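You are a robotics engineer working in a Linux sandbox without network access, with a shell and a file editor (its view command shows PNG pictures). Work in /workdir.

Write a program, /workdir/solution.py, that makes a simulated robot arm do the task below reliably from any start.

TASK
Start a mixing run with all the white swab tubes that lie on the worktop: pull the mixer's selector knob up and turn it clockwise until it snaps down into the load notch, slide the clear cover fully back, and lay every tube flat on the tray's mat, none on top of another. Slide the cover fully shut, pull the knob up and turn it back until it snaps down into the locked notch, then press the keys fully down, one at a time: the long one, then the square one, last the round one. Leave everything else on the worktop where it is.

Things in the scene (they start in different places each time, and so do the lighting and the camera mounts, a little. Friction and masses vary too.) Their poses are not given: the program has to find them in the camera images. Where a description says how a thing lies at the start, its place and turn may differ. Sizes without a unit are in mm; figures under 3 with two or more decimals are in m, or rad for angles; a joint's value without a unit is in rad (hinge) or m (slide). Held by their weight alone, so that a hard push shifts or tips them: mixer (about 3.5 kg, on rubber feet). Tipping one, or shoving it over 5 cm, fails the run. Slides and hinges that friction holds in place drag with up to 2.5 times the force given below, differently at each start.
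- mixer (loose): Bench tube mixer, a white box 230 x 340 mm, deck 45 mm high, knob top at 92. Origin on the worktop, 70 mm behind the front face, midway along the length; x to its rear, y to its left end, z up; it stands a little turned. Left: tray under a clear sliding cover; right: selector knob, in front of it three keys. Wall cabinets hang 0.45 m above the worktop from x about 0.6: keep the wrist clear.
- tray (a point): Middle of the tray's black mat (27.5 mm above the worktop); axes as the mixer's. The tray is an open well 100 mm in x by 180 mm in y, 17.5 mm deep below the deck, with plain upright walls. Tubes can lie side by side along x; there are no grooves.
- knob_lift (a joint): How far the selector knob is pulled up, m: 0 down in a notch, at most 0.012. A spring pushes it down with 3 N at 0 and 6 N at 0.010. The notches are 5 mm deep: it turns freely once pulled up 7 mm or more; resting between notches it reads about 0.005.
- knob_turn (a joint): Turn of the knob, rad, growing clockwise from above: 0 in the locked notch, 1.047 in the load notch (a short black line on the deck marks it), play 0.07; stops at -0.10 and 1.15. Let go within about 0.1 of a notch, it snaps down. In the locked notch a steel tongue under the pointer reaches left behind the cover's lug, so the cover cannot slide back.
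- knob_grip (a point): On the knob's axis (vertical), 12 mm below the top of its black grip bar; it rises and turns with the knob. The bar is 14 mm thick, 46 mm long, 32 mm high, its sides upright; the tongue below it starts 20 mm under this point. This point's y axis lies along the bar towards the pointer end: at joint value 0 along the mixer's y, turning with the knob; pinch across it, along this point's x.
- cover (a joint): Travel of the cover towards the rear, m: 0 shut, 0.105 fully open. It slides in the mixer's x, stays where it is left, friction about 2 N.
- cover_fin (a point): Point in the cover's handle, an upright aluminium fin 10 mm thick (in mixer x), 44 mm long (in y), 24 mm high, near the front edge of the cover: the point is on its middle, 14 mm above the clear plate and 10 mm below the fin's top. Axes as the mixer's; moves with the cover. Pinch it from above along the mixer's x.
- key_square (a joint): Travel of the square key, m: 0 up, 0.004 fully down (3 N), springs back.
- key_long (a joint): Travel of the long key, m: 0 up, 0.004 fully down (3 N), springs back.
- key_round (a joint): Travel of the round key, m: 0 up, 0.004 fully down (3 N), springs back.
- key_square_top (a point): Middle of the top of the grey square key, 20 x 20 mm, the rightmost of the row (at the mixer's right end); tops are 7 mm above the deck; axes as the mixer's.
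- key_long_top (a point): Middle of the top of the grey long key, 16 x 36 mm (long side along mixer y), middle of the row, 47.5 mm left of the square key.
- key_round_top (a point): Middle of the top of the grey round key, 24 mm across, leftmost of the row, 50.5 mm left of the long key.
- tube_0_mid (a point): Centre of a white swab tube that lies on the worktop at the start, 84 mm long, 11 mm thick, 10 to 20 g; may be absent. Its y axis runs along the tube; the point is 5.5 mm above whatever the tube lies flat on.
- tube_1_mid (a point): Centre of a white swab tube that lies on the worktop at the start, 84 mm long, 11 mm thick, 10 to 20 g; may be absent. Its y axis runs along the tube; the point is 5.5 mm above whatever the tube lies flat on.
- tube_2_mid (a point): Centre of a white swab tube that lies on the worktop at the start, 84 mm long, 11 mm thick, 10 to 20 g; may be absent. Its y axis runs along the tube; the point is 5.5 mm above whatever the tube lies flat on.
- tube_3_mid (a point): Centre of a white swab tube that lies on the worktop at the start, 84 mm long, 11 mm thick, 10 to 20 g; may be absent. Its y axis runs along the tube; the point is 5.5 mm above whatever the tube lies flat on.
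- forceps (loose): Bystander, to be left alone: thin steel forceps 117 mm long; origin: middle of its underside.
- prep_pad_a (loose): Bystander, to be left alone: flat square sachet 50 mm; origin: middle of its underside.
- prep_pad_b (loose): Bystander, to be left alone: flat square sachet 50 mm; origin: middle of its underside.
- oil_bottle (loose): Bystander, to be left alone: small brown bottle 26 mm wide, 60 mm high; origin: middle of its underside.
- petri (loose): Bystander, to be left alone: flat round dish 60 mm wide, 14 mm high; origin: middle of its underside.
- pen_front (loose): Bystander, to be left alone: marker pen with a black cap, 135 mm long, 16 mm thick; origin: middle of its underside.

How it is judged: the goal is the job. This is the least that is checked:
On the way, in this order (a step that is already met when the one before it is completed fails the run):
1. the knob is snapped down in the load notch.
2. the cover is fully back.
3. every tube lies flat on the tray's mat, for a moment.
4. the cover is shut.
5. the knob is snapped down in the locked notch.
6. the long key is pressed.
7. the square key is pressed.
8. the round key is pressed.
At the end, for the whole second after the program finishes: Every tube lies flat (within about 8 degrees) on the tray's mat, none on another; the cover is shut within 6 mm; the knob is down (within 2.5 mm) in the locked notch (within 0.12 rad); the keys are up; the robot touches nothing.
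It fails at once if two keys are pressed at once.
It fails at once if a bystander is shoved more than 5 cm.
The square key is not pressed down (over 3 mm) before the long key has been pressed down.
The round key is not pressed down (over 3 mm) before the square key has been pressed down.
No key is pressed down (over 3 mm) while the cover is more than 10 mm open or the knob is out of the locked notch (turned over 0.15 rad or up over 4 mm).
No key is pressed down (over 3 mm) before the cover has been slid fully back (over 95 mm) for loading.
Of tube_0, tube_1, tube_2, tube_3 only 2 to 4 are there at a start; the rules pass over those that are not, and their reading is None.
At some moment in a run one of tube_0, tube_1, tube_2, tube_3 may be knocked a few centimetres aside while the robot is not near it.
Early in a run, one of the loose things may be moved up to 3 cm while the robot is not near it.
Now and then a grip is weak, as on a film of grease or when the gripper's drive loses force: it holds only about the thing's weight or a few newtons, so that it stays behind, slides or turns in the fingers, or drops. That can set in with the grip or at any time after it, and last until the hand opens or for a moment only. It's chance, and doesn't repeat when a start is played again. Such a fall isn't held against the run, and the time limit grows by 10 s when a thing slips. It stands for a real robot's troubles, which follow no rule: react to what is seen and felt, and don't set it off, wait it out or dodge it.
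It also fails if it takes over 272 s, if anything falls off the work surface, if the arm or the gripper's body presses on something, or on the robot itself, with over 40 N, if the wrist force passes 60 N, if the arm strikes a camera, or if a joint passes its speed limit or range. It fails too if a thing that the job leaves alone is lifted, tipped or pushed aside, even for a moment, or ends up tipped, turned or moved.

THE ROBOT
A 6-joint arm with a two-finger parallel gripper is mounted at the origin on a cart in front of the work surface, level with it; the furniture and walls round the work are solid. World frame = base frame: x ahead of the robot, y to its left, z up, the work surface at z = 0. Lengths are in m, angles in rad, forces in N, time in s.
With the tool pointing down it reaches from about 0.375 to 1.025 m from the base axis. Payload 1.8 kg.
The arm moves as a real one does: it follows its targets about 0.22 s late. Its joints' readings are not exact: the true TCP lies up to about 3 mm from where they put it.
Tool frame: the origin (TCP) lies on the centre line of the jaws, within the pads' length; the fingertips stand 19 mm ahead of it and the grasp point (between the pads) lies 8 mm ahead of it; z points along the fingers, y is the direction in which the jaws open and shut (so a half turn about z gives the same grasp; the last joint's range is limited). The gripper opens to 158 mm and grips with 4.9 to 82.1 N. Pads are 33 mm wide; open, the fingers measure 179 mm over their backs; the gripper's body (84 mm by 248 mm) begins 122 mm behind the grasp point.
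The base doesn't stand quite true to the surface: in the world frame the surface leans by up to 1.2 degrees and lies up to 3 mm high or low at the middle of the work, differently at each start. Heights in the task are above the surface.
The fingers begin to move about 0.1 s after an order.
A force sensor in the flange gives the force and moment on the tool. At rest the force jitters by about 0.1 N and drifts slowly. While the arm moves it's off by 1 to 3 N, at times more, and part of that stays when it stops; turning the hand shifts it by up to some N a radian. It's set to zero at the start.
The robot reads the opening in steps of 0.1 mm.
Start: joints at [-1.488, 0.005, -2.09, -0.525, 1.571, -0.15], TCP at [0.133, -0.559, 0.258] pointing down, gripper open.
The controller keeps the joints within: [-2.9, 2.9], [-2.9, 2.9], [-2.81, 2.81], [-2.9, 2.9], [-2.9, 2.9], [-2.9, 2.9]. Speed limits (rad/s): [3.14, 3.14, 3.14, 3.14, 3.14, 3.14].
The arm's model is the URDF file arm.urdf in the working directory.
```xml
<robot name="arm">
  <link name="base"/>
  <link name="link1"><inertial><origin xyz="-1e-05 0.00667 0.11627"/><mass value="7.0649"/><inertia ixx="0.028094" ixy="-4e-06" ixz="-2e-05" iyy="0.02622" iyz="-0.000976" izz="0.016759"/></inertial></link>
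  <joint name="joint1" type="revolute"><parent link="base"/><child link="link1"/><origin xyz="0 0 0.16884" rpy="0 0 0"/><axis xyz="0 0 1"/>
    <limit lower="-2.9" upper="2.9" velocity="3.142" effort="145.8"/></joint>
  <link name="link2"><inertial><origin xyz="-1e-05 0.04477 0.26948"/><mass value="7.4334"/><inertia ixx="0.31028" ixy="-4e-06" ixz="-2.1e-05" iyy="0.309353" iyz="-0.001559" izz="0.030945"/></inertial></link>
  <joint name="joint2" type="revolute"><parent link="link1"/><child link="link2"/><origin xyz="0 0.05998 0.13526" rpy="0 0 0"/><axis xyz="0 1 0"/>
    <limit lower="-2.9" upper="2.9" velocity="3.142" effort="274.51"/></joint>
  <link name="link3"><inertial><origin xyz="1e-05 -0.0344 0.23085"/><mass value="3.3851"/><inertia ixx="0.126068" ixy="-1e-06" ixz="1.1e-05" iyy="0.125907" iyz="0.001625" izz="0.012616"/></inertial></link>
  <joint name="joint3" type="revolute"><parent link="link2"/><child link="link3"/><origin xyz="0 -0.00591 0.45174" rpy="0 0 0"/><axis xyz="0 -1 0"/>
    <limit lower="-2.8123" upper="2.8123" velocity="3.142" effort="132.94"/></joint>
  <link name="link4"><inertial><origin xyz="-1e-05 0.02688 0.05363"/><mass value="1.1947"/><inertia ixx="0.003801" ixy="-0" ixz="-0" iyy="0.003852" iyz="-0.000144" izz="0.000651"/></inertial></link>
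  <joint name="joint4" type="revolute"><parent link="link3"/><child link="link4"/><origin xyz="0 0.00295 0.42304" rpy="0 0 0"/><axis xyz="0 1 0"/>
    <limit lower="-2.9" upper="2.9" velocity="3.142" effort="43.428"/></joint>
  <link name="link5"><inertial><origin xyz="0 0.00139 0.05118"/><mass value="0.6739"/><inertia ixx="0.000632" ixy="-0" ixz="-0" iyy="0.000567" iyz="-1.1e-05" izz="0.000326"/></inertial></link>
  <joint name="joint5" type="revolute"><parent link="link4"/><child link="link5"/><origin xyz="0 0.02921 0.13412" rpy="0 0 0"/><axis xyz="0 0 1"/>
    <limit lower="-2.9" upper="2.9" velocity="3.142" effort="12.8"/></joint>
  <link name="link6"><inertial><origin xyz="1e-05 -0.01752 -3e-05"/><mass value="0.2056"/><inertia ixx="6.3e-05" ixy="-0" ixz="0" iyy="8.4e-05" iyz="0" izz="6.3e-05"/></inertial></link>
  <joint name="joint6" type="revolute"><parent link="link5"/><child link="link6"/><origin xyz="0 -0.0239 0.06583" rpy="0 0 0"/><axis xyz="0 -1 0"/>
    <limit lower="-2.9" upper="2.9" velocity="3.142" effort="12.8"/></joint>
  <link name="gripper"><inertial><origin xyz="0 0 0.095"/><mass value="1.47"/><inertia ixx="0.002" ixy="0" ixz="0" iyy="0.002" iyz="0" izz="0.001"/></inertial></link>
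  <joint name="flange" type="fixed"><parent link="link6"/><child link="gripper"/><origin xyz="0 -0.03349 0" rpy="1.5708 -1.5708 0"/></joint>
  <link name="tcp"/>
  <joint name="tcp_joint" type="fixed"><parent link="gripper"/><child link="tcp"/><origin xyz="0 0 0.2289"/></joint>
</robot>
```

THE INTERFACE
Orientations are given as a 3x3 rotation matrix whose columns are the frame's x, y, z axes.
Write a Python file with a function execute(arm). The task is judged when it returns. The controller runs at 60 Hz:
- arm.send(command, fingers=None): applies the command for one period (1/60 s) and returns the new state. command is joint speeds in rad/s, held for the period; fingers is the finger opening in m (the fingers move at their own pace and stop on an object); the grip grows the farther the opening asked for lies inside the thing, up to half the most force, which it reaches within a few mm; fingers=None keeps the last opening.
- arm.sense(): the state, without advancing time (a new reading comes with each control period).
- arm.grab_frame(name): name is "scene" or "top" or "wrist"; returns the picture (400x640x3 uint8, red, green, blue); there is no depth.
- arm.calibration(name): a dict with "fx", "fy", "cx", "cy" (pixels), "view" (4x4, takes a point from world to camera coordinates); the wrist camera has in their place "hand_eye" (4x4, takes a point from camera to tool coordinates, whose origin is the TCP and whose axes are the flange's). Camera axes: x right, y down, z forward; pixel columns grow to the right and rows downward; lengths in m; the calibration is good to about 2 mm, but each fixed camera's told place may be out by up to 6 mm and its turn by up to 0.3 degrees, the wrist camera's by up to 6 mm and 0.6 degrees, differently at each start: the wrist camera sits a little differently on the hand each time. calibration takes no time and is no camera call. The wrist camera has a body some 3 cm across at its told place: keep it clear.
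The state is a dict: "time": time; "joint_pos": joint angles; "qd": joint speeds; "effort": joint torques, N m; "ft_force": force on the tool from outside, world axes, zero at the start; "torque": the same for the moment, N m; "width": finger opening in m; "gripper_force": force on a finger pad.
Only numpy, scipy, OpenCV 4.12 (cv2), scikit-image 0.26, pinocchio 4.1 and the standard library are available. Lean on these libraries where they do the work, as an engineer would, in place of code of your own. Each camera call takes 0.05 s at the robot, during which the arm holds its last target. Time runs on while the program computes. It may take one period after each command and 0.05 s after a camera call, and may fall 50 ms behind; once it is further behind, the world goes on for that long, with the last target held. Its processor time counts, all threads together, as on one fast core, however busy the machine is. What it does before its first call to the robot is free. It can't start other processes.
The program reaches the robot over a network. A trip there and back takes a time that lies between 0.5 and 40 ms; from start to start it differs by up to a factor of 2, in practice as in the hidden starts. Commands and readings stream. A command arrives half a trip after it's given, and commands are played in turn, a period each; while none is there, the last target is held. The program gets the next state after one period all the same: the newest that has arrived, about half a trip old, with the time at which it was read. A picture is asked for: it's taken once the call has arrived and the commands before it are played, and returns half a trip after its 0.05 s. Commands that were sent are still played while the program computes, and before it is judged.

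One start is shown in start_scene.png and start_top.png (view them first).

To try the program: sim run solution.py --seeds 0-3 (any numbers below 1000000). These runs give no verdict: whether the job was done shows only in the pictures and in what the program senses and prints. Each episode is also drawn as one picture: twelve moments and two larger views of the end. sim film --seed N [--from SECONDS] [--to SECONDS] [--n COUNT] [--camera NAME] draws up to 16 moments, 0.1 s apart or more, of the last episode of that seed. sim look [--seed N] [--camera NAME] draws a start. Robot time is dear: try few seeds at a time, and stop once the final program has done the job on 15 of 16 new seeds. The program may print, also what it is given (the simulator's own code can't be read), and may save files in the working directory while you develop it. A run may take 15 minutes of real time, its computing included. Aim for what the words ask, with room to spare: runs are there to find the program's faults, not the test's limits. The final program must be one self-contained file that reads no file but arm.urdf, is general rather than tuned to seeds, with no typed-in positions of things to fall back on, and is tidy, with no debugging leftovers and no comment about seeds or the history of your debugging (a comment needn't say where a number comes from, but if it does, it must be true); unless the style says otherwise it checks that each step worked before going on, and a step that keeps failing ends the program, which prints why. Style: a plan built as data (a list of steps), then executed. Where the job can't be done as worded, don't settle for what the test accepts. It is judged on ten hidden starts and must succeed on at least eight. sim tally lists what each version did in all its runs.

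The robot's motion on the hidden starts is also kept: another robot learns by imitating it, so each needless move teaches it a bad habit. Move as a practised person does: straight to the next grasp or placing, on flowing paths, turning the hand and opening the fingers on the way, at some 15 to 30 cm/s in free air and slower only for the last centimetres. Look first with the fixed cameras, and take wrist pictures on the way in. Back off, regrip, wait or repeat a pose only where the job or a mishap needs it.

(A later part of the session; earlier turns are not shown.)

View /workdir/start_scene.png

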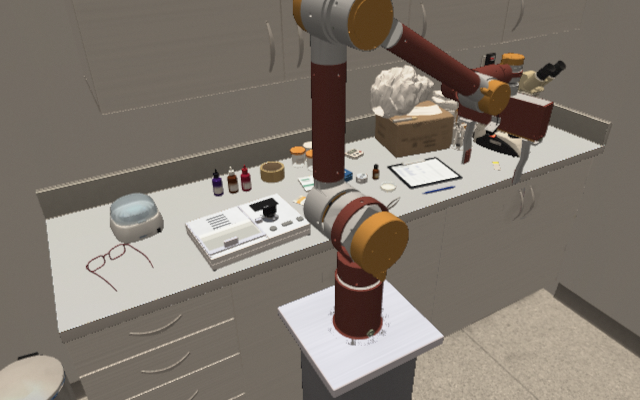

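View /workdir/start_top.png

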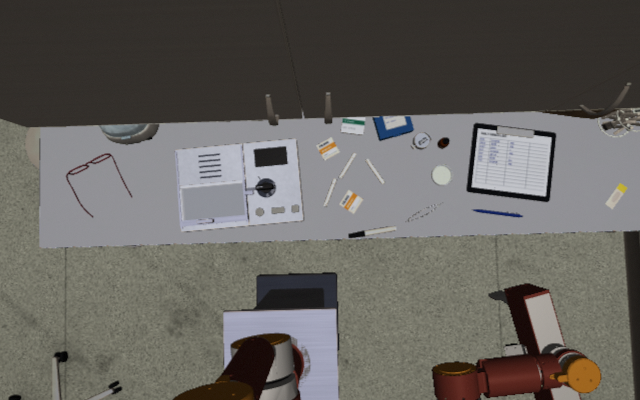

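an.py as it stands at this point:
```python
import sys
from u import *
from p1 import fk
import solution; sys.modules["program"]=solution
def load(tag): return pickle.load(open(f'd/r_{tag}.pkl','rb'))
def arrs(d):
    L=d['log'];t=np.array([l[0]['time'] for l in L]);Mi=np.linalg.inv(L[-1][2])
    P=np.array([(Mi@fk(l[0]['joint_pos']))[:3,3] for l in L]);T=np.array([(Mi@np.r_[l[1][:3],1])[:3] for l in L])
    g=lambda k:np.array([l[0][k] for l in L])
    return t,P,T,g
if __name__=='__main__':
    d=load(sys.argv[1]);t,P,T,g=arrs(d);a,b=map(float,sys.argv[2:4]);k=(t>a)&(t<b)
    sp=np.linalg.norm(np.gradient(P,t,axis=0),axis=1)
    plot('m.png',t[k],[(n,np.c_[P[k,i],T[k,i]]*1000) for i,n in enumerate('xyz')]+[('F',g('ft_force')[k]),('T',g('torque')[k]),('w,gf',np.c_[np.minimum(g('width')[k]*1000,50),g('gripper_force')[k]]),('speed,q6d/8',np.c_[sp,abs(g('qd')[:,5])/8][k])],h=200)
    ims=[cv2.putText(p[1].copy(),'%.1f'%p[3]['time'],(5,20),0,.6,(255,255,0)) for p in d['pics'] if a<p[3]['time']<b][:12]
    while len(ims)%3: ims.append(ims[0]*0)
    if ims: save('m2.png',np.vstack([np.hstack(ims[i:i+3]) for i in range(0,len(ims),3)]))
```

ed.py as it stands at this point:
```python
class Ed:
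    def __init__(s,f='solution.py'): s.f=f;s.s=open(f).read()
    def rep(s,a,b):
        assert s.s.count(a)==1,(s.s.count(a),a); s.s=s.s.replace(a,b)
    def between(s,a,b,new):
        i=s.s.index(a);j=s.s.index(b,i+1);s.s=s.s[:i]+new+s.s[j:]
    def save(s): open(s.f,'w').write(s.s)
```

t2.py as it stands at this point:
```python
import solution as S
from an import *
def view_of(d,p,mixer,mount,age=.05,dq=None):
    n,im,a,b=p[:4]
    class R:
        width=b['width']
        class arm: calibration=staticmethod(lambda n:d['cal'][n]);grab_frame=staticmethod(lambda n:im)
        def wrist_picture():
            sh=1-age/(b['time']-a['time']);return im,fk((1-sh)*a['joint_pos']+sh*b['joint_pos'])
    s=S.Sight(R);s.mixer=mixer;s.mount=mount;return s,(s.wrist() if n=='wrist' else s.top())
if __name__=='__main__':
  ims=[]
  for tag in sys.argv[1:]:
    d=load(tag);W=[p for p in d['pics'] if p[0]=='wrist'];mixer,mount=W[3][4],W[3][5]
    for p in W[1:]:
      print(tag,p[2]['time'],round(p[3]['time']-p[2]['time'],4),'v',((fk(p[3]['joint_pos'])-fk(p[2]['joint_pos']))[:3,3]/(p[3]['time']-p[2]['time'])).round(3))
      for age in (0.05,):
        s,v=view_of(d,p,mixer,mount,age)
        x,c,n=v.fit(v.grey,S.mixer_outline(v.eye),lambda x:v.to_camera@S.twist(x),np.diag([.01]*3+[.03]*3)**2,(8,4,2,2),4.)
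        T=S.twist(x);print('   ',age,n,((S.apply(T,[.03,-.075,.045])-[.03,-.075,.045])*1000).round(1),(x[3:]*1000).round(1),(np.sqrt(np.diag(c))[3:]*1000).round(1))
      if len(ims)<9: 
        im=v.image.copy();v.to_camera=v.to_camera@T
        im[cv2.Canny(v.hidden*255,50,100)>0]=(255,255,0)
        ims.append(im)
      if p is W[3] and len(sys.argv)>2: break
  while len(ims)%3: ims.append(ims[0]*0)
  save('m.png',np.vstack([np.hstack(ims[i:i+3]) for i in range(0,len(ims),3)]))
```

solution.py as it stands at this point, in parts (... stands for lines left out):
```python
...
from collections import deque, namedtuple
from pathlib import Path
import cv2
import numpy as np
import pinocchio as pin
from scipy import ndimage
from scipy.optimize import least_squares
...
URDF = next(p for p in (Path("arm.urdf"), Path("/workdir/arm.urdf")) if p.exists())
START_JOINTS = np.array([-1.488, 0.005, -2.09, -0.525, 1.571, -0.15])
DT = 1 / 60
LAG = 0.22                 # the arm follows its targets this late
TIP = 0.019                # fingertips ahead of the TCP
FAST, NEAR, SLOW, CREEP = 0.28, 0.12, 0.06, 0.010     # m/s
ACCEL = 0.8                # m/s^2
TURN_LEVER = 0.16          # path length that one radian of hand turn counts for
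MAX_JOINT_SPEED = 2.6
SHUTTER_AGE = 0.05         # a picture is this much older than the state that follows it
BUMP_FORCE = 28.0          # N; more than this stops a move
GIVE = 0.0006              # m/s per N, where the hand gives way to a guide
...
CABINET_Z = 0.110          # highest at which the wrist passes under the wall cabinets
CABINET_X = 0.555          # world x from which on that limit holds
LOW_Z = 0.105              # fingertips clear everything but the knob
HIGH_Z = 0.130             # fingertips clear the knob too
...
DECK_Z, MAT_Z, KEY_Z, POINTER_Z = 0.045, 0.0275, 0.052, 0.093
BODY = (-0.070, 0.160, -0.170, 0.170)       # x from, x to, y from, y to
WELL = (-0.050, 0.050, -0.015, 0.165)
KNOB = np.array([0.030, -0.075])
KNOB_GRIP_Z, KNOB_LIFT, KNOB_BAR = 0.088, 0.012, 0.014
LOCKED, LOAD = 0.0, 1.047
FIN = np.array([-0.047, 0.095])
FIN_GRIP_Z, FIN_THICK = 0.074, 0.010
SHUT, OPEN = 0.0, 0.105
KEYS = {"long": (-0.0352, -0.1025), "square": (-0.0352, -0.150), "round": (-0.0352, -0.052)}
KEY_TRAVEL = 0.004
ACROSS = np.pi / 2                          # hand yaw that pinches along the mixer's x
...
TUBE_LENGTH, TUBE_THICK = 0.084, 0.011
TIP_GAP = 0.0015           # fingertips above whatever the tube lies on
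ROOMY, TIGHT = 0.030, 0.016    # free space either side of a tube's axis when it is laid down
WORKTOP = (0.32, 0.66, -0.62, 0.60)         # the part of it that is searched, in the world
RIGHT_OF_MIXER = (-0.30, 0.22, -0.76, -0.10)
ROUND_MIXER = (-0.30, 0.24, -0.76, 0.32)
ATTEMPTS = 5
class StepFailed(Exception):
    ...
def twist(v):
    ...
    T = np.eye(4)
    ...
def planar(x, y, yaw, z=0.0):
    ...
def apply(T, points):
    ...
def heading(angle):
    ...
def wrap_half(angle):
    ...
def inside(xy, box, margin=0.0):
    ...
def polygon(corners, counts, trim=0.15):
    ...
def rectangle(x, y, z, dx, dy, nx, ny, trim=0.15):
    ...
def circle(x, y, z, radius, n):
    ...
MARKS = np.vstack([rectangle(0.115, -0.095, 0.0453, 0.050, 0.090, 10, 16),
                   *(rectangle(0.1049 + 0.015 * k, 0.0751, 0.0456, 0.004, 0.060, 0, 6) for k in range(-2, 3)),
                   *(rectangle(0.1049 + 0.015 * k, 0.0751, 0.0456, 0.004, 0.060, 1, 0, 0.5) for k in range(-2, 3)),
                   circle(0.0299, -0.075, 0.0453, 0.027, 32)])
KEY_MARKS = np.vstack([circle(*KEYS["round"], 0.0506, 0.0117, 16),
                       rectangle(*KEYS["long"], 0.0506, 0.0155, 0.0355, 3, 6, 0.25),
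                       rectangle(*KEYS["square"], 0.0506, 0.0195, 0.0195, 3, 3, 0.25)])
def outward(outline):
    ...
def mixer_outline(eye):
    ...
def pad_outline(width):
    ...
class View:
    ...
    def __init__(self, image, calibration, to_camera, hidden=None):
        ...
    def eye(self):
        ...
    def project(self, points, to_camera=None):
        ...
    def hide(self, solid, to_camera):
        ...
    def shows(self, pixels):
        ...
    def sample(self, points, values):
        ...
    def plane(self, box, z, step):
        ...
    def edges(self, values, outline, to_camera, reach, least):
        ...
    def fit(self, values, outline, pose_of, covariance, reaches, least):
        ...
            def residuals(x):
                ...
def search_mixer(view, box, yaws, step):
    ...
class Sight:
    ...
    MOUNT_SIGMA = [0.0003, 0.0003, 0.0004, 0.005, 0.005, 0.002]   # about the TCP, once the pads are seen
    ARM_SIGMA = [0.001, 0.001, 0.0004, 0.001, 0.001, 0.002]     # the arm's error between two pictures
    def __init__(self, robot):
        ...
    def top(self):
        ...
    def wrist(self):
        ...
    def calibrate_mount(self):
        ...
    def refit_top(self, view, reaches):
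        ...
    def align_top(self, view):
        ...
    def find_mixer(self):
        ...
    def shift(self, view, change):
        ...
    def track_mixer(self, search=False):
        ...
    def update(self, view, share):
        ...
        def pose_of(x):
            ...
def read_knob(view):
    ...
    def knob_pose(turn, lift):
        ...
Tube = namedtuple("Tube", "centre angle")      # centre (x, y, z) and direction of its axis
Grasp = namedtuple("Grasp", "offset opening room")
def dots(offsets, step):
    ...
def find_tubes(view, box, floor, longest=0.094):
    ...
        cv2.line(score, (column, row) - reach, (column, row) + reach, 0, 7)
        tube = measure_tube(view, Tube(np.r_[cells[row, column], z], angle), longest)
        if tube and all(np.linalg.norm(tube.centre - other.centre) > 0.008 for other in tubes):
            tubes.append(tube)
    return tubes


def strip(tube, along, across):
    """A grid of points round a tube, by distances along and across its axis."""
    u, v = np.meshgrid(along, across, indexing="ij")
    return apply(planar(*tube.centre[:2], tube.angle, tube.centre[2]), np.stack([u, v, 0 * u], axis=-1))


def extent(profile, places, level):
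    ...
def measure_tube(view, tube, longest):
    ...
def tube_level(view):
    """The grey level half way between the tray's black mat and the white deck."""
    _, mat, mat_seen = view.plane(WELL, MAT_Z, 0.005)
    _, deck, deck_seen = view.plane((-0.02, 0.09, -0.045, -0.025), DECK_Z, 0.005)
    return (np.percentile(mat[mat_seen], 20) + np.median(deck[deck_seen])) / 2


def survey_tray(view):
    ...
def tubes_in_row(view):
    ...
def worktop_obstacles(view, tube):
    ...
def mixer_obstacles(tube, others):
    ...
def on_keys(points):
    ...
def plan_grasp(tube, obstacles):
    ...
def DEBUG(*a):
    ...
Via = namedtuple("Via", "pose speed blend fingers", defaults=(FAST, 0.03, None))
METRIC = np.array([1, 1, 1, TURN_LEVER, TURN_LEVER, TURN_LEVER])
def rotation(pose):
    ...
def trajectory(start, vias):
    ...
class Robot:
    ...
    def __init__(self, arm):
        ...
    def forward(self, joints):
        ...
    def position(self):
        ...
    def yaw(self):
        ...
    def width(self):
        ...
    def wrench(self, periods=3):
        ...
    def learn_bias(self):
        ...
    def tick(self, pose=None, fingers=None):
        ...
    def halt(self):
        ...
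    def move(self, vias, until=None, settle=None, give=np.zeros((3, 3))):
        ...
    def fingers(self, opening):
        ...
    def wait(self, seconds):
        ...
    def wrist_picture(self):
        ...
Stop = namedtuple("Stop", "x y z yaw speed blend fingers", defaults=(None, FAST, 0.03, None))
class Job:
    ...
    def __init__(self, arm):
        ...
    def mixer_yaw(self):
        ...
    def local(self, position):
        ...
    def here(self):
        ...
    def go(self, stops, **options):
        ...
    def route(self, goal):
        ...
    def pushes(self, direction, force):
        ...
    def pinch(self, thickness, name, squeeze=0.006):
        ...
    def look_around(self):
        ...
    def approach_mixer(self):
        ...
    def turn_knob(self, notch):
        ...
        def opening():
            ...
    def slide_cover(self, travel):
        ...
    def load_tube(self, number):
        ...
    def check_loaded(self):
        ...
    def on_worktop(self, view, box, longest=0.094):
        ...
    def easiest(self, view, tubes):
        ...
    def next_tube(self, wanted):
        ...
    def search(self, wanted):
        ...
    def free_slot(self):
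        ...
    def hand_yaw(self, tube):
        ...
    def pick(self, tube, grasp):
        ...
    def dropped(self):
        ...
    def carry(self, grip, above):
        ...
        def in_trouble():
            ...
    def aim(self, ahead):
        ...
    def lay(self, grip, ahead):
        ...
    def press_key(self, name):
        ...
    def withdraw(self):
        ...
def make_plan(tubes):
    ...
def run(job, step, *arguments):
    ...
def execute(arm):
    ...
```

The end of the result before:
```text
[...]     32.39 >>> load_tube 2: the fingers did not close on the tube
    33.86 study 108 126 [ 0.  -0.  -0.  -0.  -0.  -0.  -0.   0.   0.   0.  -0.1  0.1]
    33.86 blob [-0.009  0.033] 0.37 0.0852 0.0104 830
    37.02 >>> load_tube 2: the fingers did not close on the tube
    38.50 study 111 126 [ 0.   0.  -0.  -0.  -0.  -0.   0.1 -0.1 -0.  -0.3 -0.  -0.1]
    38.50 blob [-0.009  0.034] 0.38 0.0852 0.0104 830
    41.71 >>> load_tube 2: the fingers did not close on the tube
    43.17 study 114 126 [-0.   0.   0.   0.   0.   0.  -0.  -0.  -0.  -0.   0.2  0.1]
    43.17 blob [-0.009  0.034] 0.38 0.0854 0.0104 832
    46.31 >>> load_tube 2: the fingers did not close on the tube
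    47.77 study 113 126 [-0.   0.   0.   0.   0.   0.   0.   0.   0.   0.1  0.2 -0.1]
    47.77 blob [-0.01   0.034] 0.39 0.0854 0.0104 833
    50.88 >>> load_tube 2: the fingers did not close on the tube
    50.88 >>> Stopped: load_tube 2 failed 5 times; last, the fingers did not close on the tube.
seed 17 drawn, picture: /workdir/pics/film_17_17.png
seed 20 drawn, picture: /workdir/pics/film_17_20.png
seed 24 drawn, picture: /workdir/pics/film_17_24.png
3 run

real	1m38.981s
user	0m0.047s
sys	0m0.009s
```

```bash
cd /workdir; python - <<'E'
from an import *
def g(tag,t,n='wrist'):
    d=load(tag);p=min((p for p in d['pics'] if p[0]==n),key=lambda p:abs(p[3]['time']-t));return cv2.putText(np.clip(p[1]*1.3,0,255).astype(np.uint8),f'{tag} {t}',(5,390),0,.6,(255,255,0))
ims=[g(14235,21),g(14235,30),g(14235,35.6),g(11419,20.2),g(11419,28.5),g(11419,39.1),g(11419,36.9,'top'),g(11419,41.4),g(14235,37,'top'),g(11501,20.4),g(11501,28.9),g(11501,29,'top')]
save('m.png',np.vstack([np.hstack(ims[i:i+3]) for i in range(0,len(ims),3)]))
E
```

View /workdir/m.png

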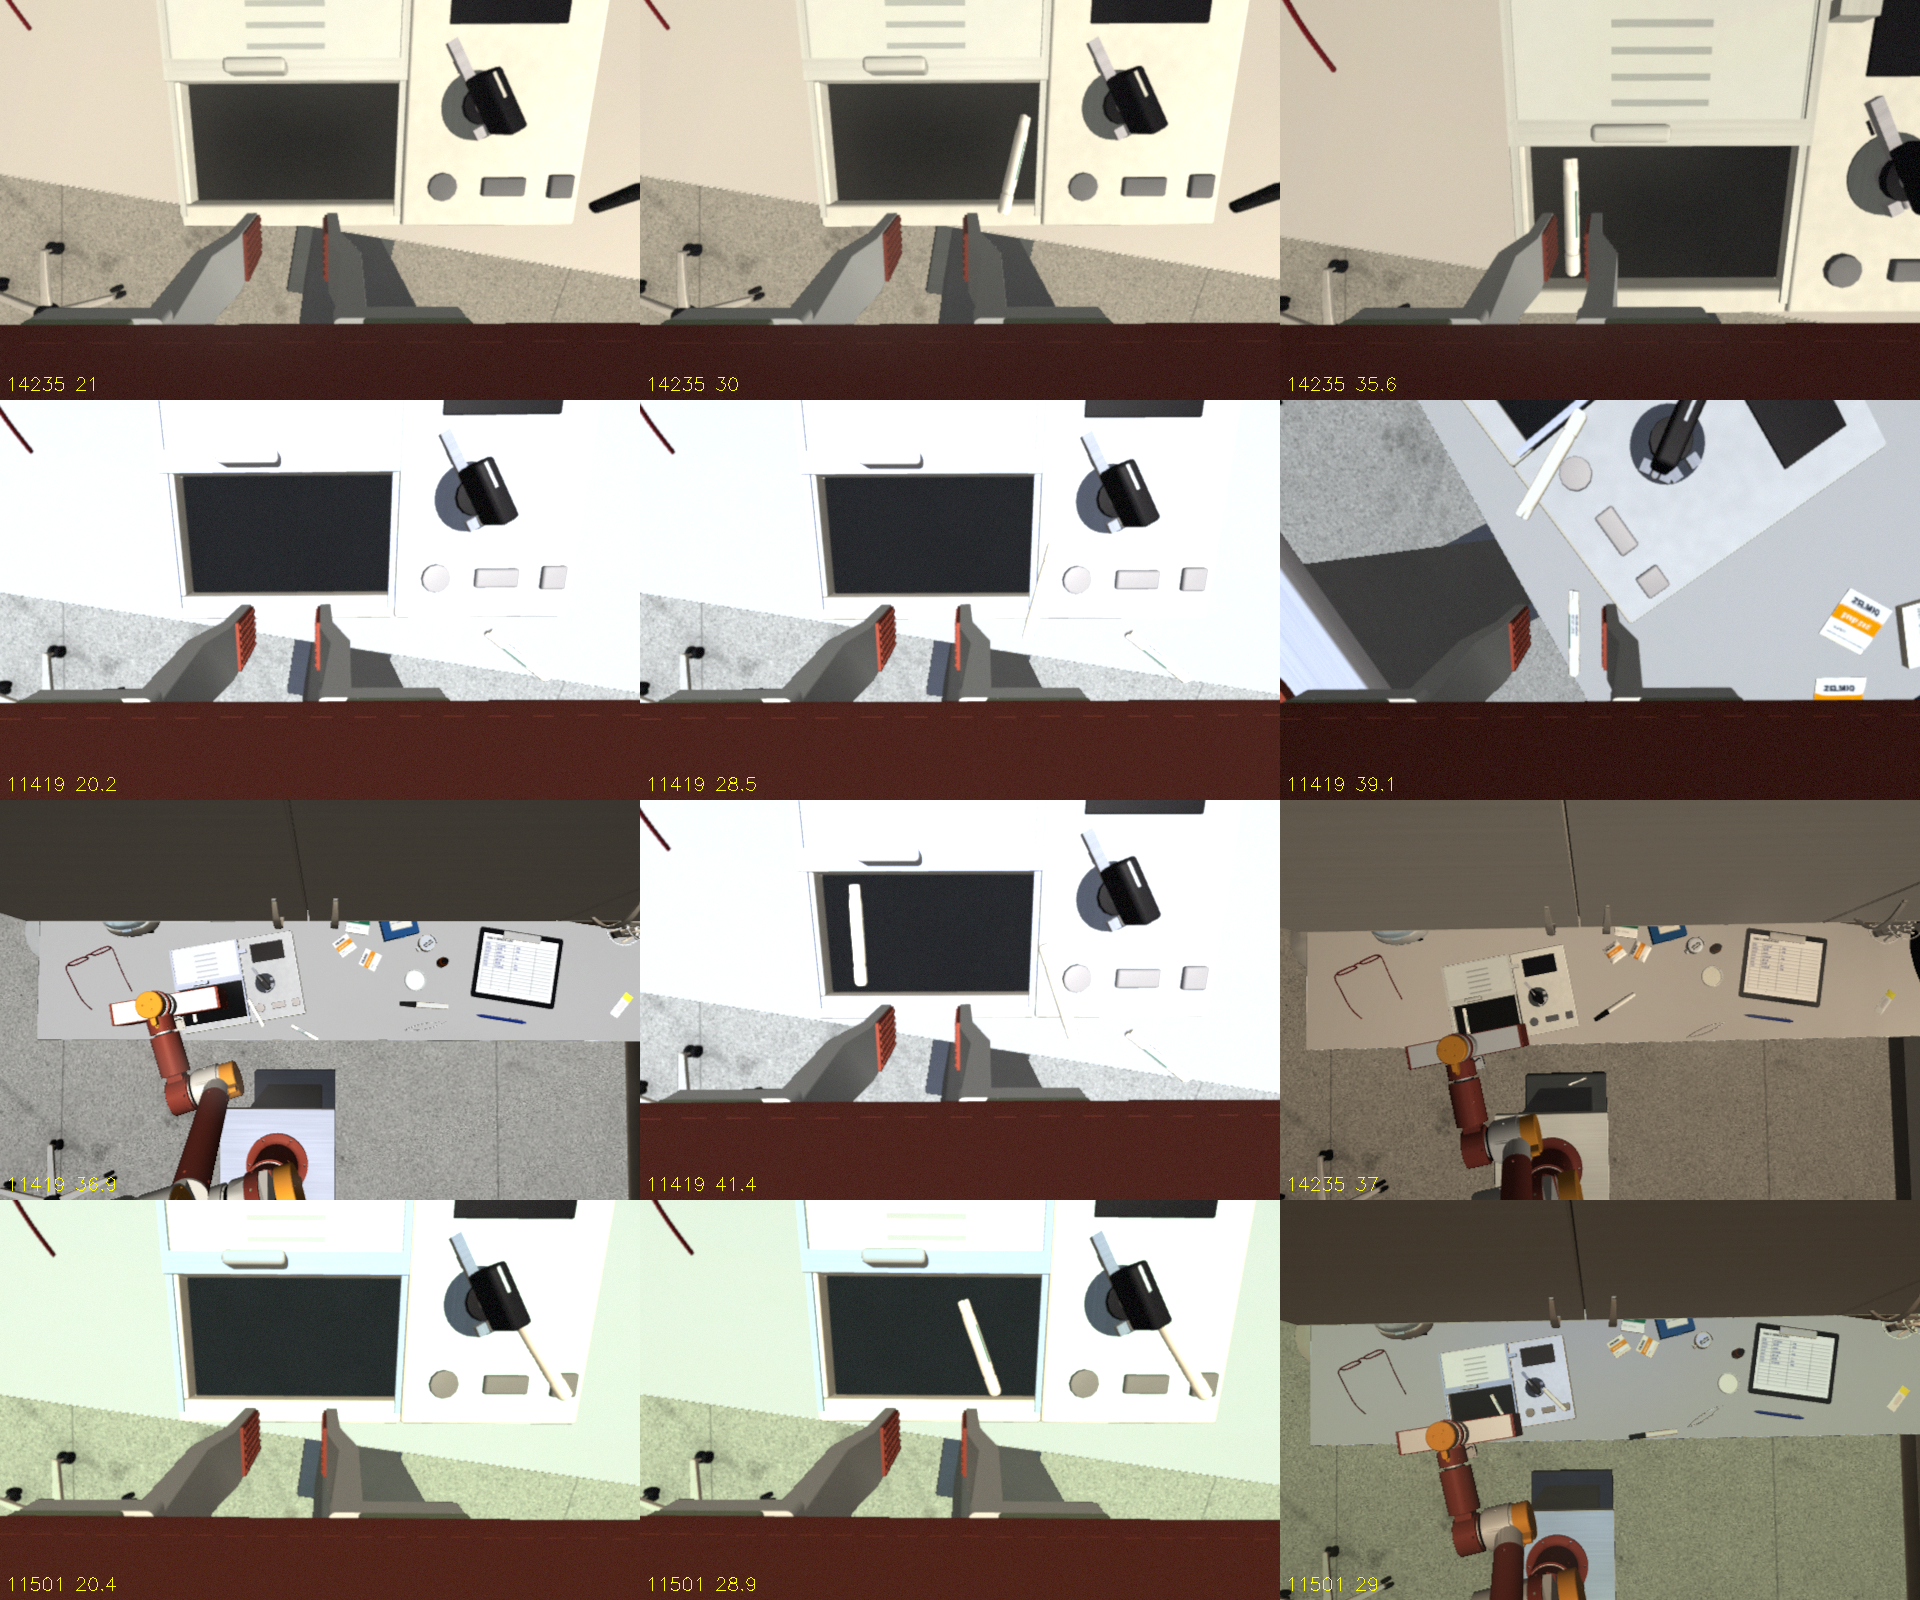

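```bash
cd /workdir; python - <<'E'
from ed import Ed
e=Ed()
e.rep('''def strip(tube''','''def changes(view, earlier):
    """A view in which only what is in none of the earlier pictures of that fixed camera stands out, bright."""
    now = view.image.astype(np.float32) + 1
    differences = [np.linalg.norm(now - (image + 1.0) * np.median((now / (image + 1.0))[::8, ::8]), axis=2)
                   for image in earlier]
    novel = 100 + np.clip(np.min(differences, axis=0), 4, 24)
    return View(np.dstack([novel] * 3).astype(np.uint8), view.calibration, view.to_camera)


def strip(tube''')
e.rep('''    """The grey level half way between the tray's black mat and the white deck."""''','''    """A grey level between the tray's black mat and white things."""''')
e.rep("return (np.percentile(mat[mat_seen], 20) + np.median(deck[deck_seen])) / 2","return 0.6 * np.percentile(mat[mat_seen], 30) + 0.4 * np.percentile(deck[deck_seen], 70)")
e.save()
E
cat > t5.py <<'E'
from t2 import *
def pic(d,t,n): return min((p for p in d['pics'] if p[0]==n),key=lambda p:abs(p[3]['time']-t))
ims=[]
for tag,t in ((11419,28.5),(11419,41.5),(11501,29),(11501,20.4),(14235,30)):
    d=load(tag);p=pic(d,t,'top');s,v=view_of(d,p,p[4],p[5]);S.DEBUG=print
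    c=S.changes(v,[pic(d,12.4,'top')[1]]);print(tag,t)
    T=S.find_tubes(c,np.add(S.BODY,(-.05,.05,-.05,.05)),S.DECK_Z);print(T)
    im=np.clip((c.image.astype(int)-100)*8,0,255).astype(np.uint8)
    for u in T:
        e=np.r_[S.heading(u.angle),0]*.042;q=v.project([u.centre-e,u.centre+e]).astype(int);cv2.line(im,q[0],q[1],(255,0,0))
    ims.append(cv2.resize(im[110:280,130:400],None,fx=2,fy=2))
d=load(11419);p=pic(d,39.1,'wrist');s,v=view_of(d,p,p[4],p[5]);h=S.apply(np.linalg.inv(p[4]),v.tool[:3,3]);print('wrist',h)
print(S.find_tubes(v,(h[0]-.1,h[0]+.1,h[1]-.1,h[1]+.1),0,.11))
ims.append(cv2.resize(p[1][180:285,210:380],(540,340)))
d=load(14235);p=pic(d,35.6,'wrist');s,v=view_of(d,p,p[4],p[5]);print(S.tube_level(v),S.tubes_in_row(v))
save('m.png',np.vstack([np.hstack(ims[i:i+3]) for i in range(0,len(ims),3)]))
E
python t5.py
```

View /workdir/m.png

```text
11419 28.5
bar [-0.095 -0.193  0.05 ] 85.0 12.5 0
[Tube(centre=array([-0.0839, -0.2146,  0.0505]), angle=np.float64(-1.0612136383635629))]
11419 41.5
bar [-0.041 -0.027  0.05 ] 88.0 20.0 0
bar [-0.093 -0.198  0.05 ] 84.0 12.0 0
[Tube(centre=array([-0.0826, -0.2137,  0.0505]), angle=np.float64(-1.0089041634557474))]
11501 29
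bar [-0.015 -0.118  0.05 ] 88.0 16.5 0
bar [-0.012  0.035  0.05 ] 66.0 15.5 0
[]
11501 20.4
bar [-0.024 -0.124  0.05 ] 89.0 16.0 0
[]
14235 30
bar [-0.116  0.03   0.05 ] 0.0 25.5 0
bar [-0.02  -0.002  0.05 ] 61.0 15.5 0
bar [-0.089  0.066  0.05 ] 112.0 20.5 0
bar [-0.112  0.089  0.05 ] 45.0 0.0 0
bar [-0.116  0.112  0.05 ] 0.0 25.5 0
bar [-0.046  0.076  0.05 ] 9.0 25.5 0
bar [-0.065  0.063  0.05 ] 90.0 25.0 0
bar [-0.088  0.076  0.05 ] 81.0 25.5 0
[]
wrist [-0.1043 -0.1343  0.0916]
bar [-0.124 -0.16   0.006] 68.0 10.0 0
bar [-0.116 -0.038  0.006] 0.0 25.5 0
[]
90.4909 [Tube(centre=array([0.   , 0.132, 0.033]), angle=0.0)]
```

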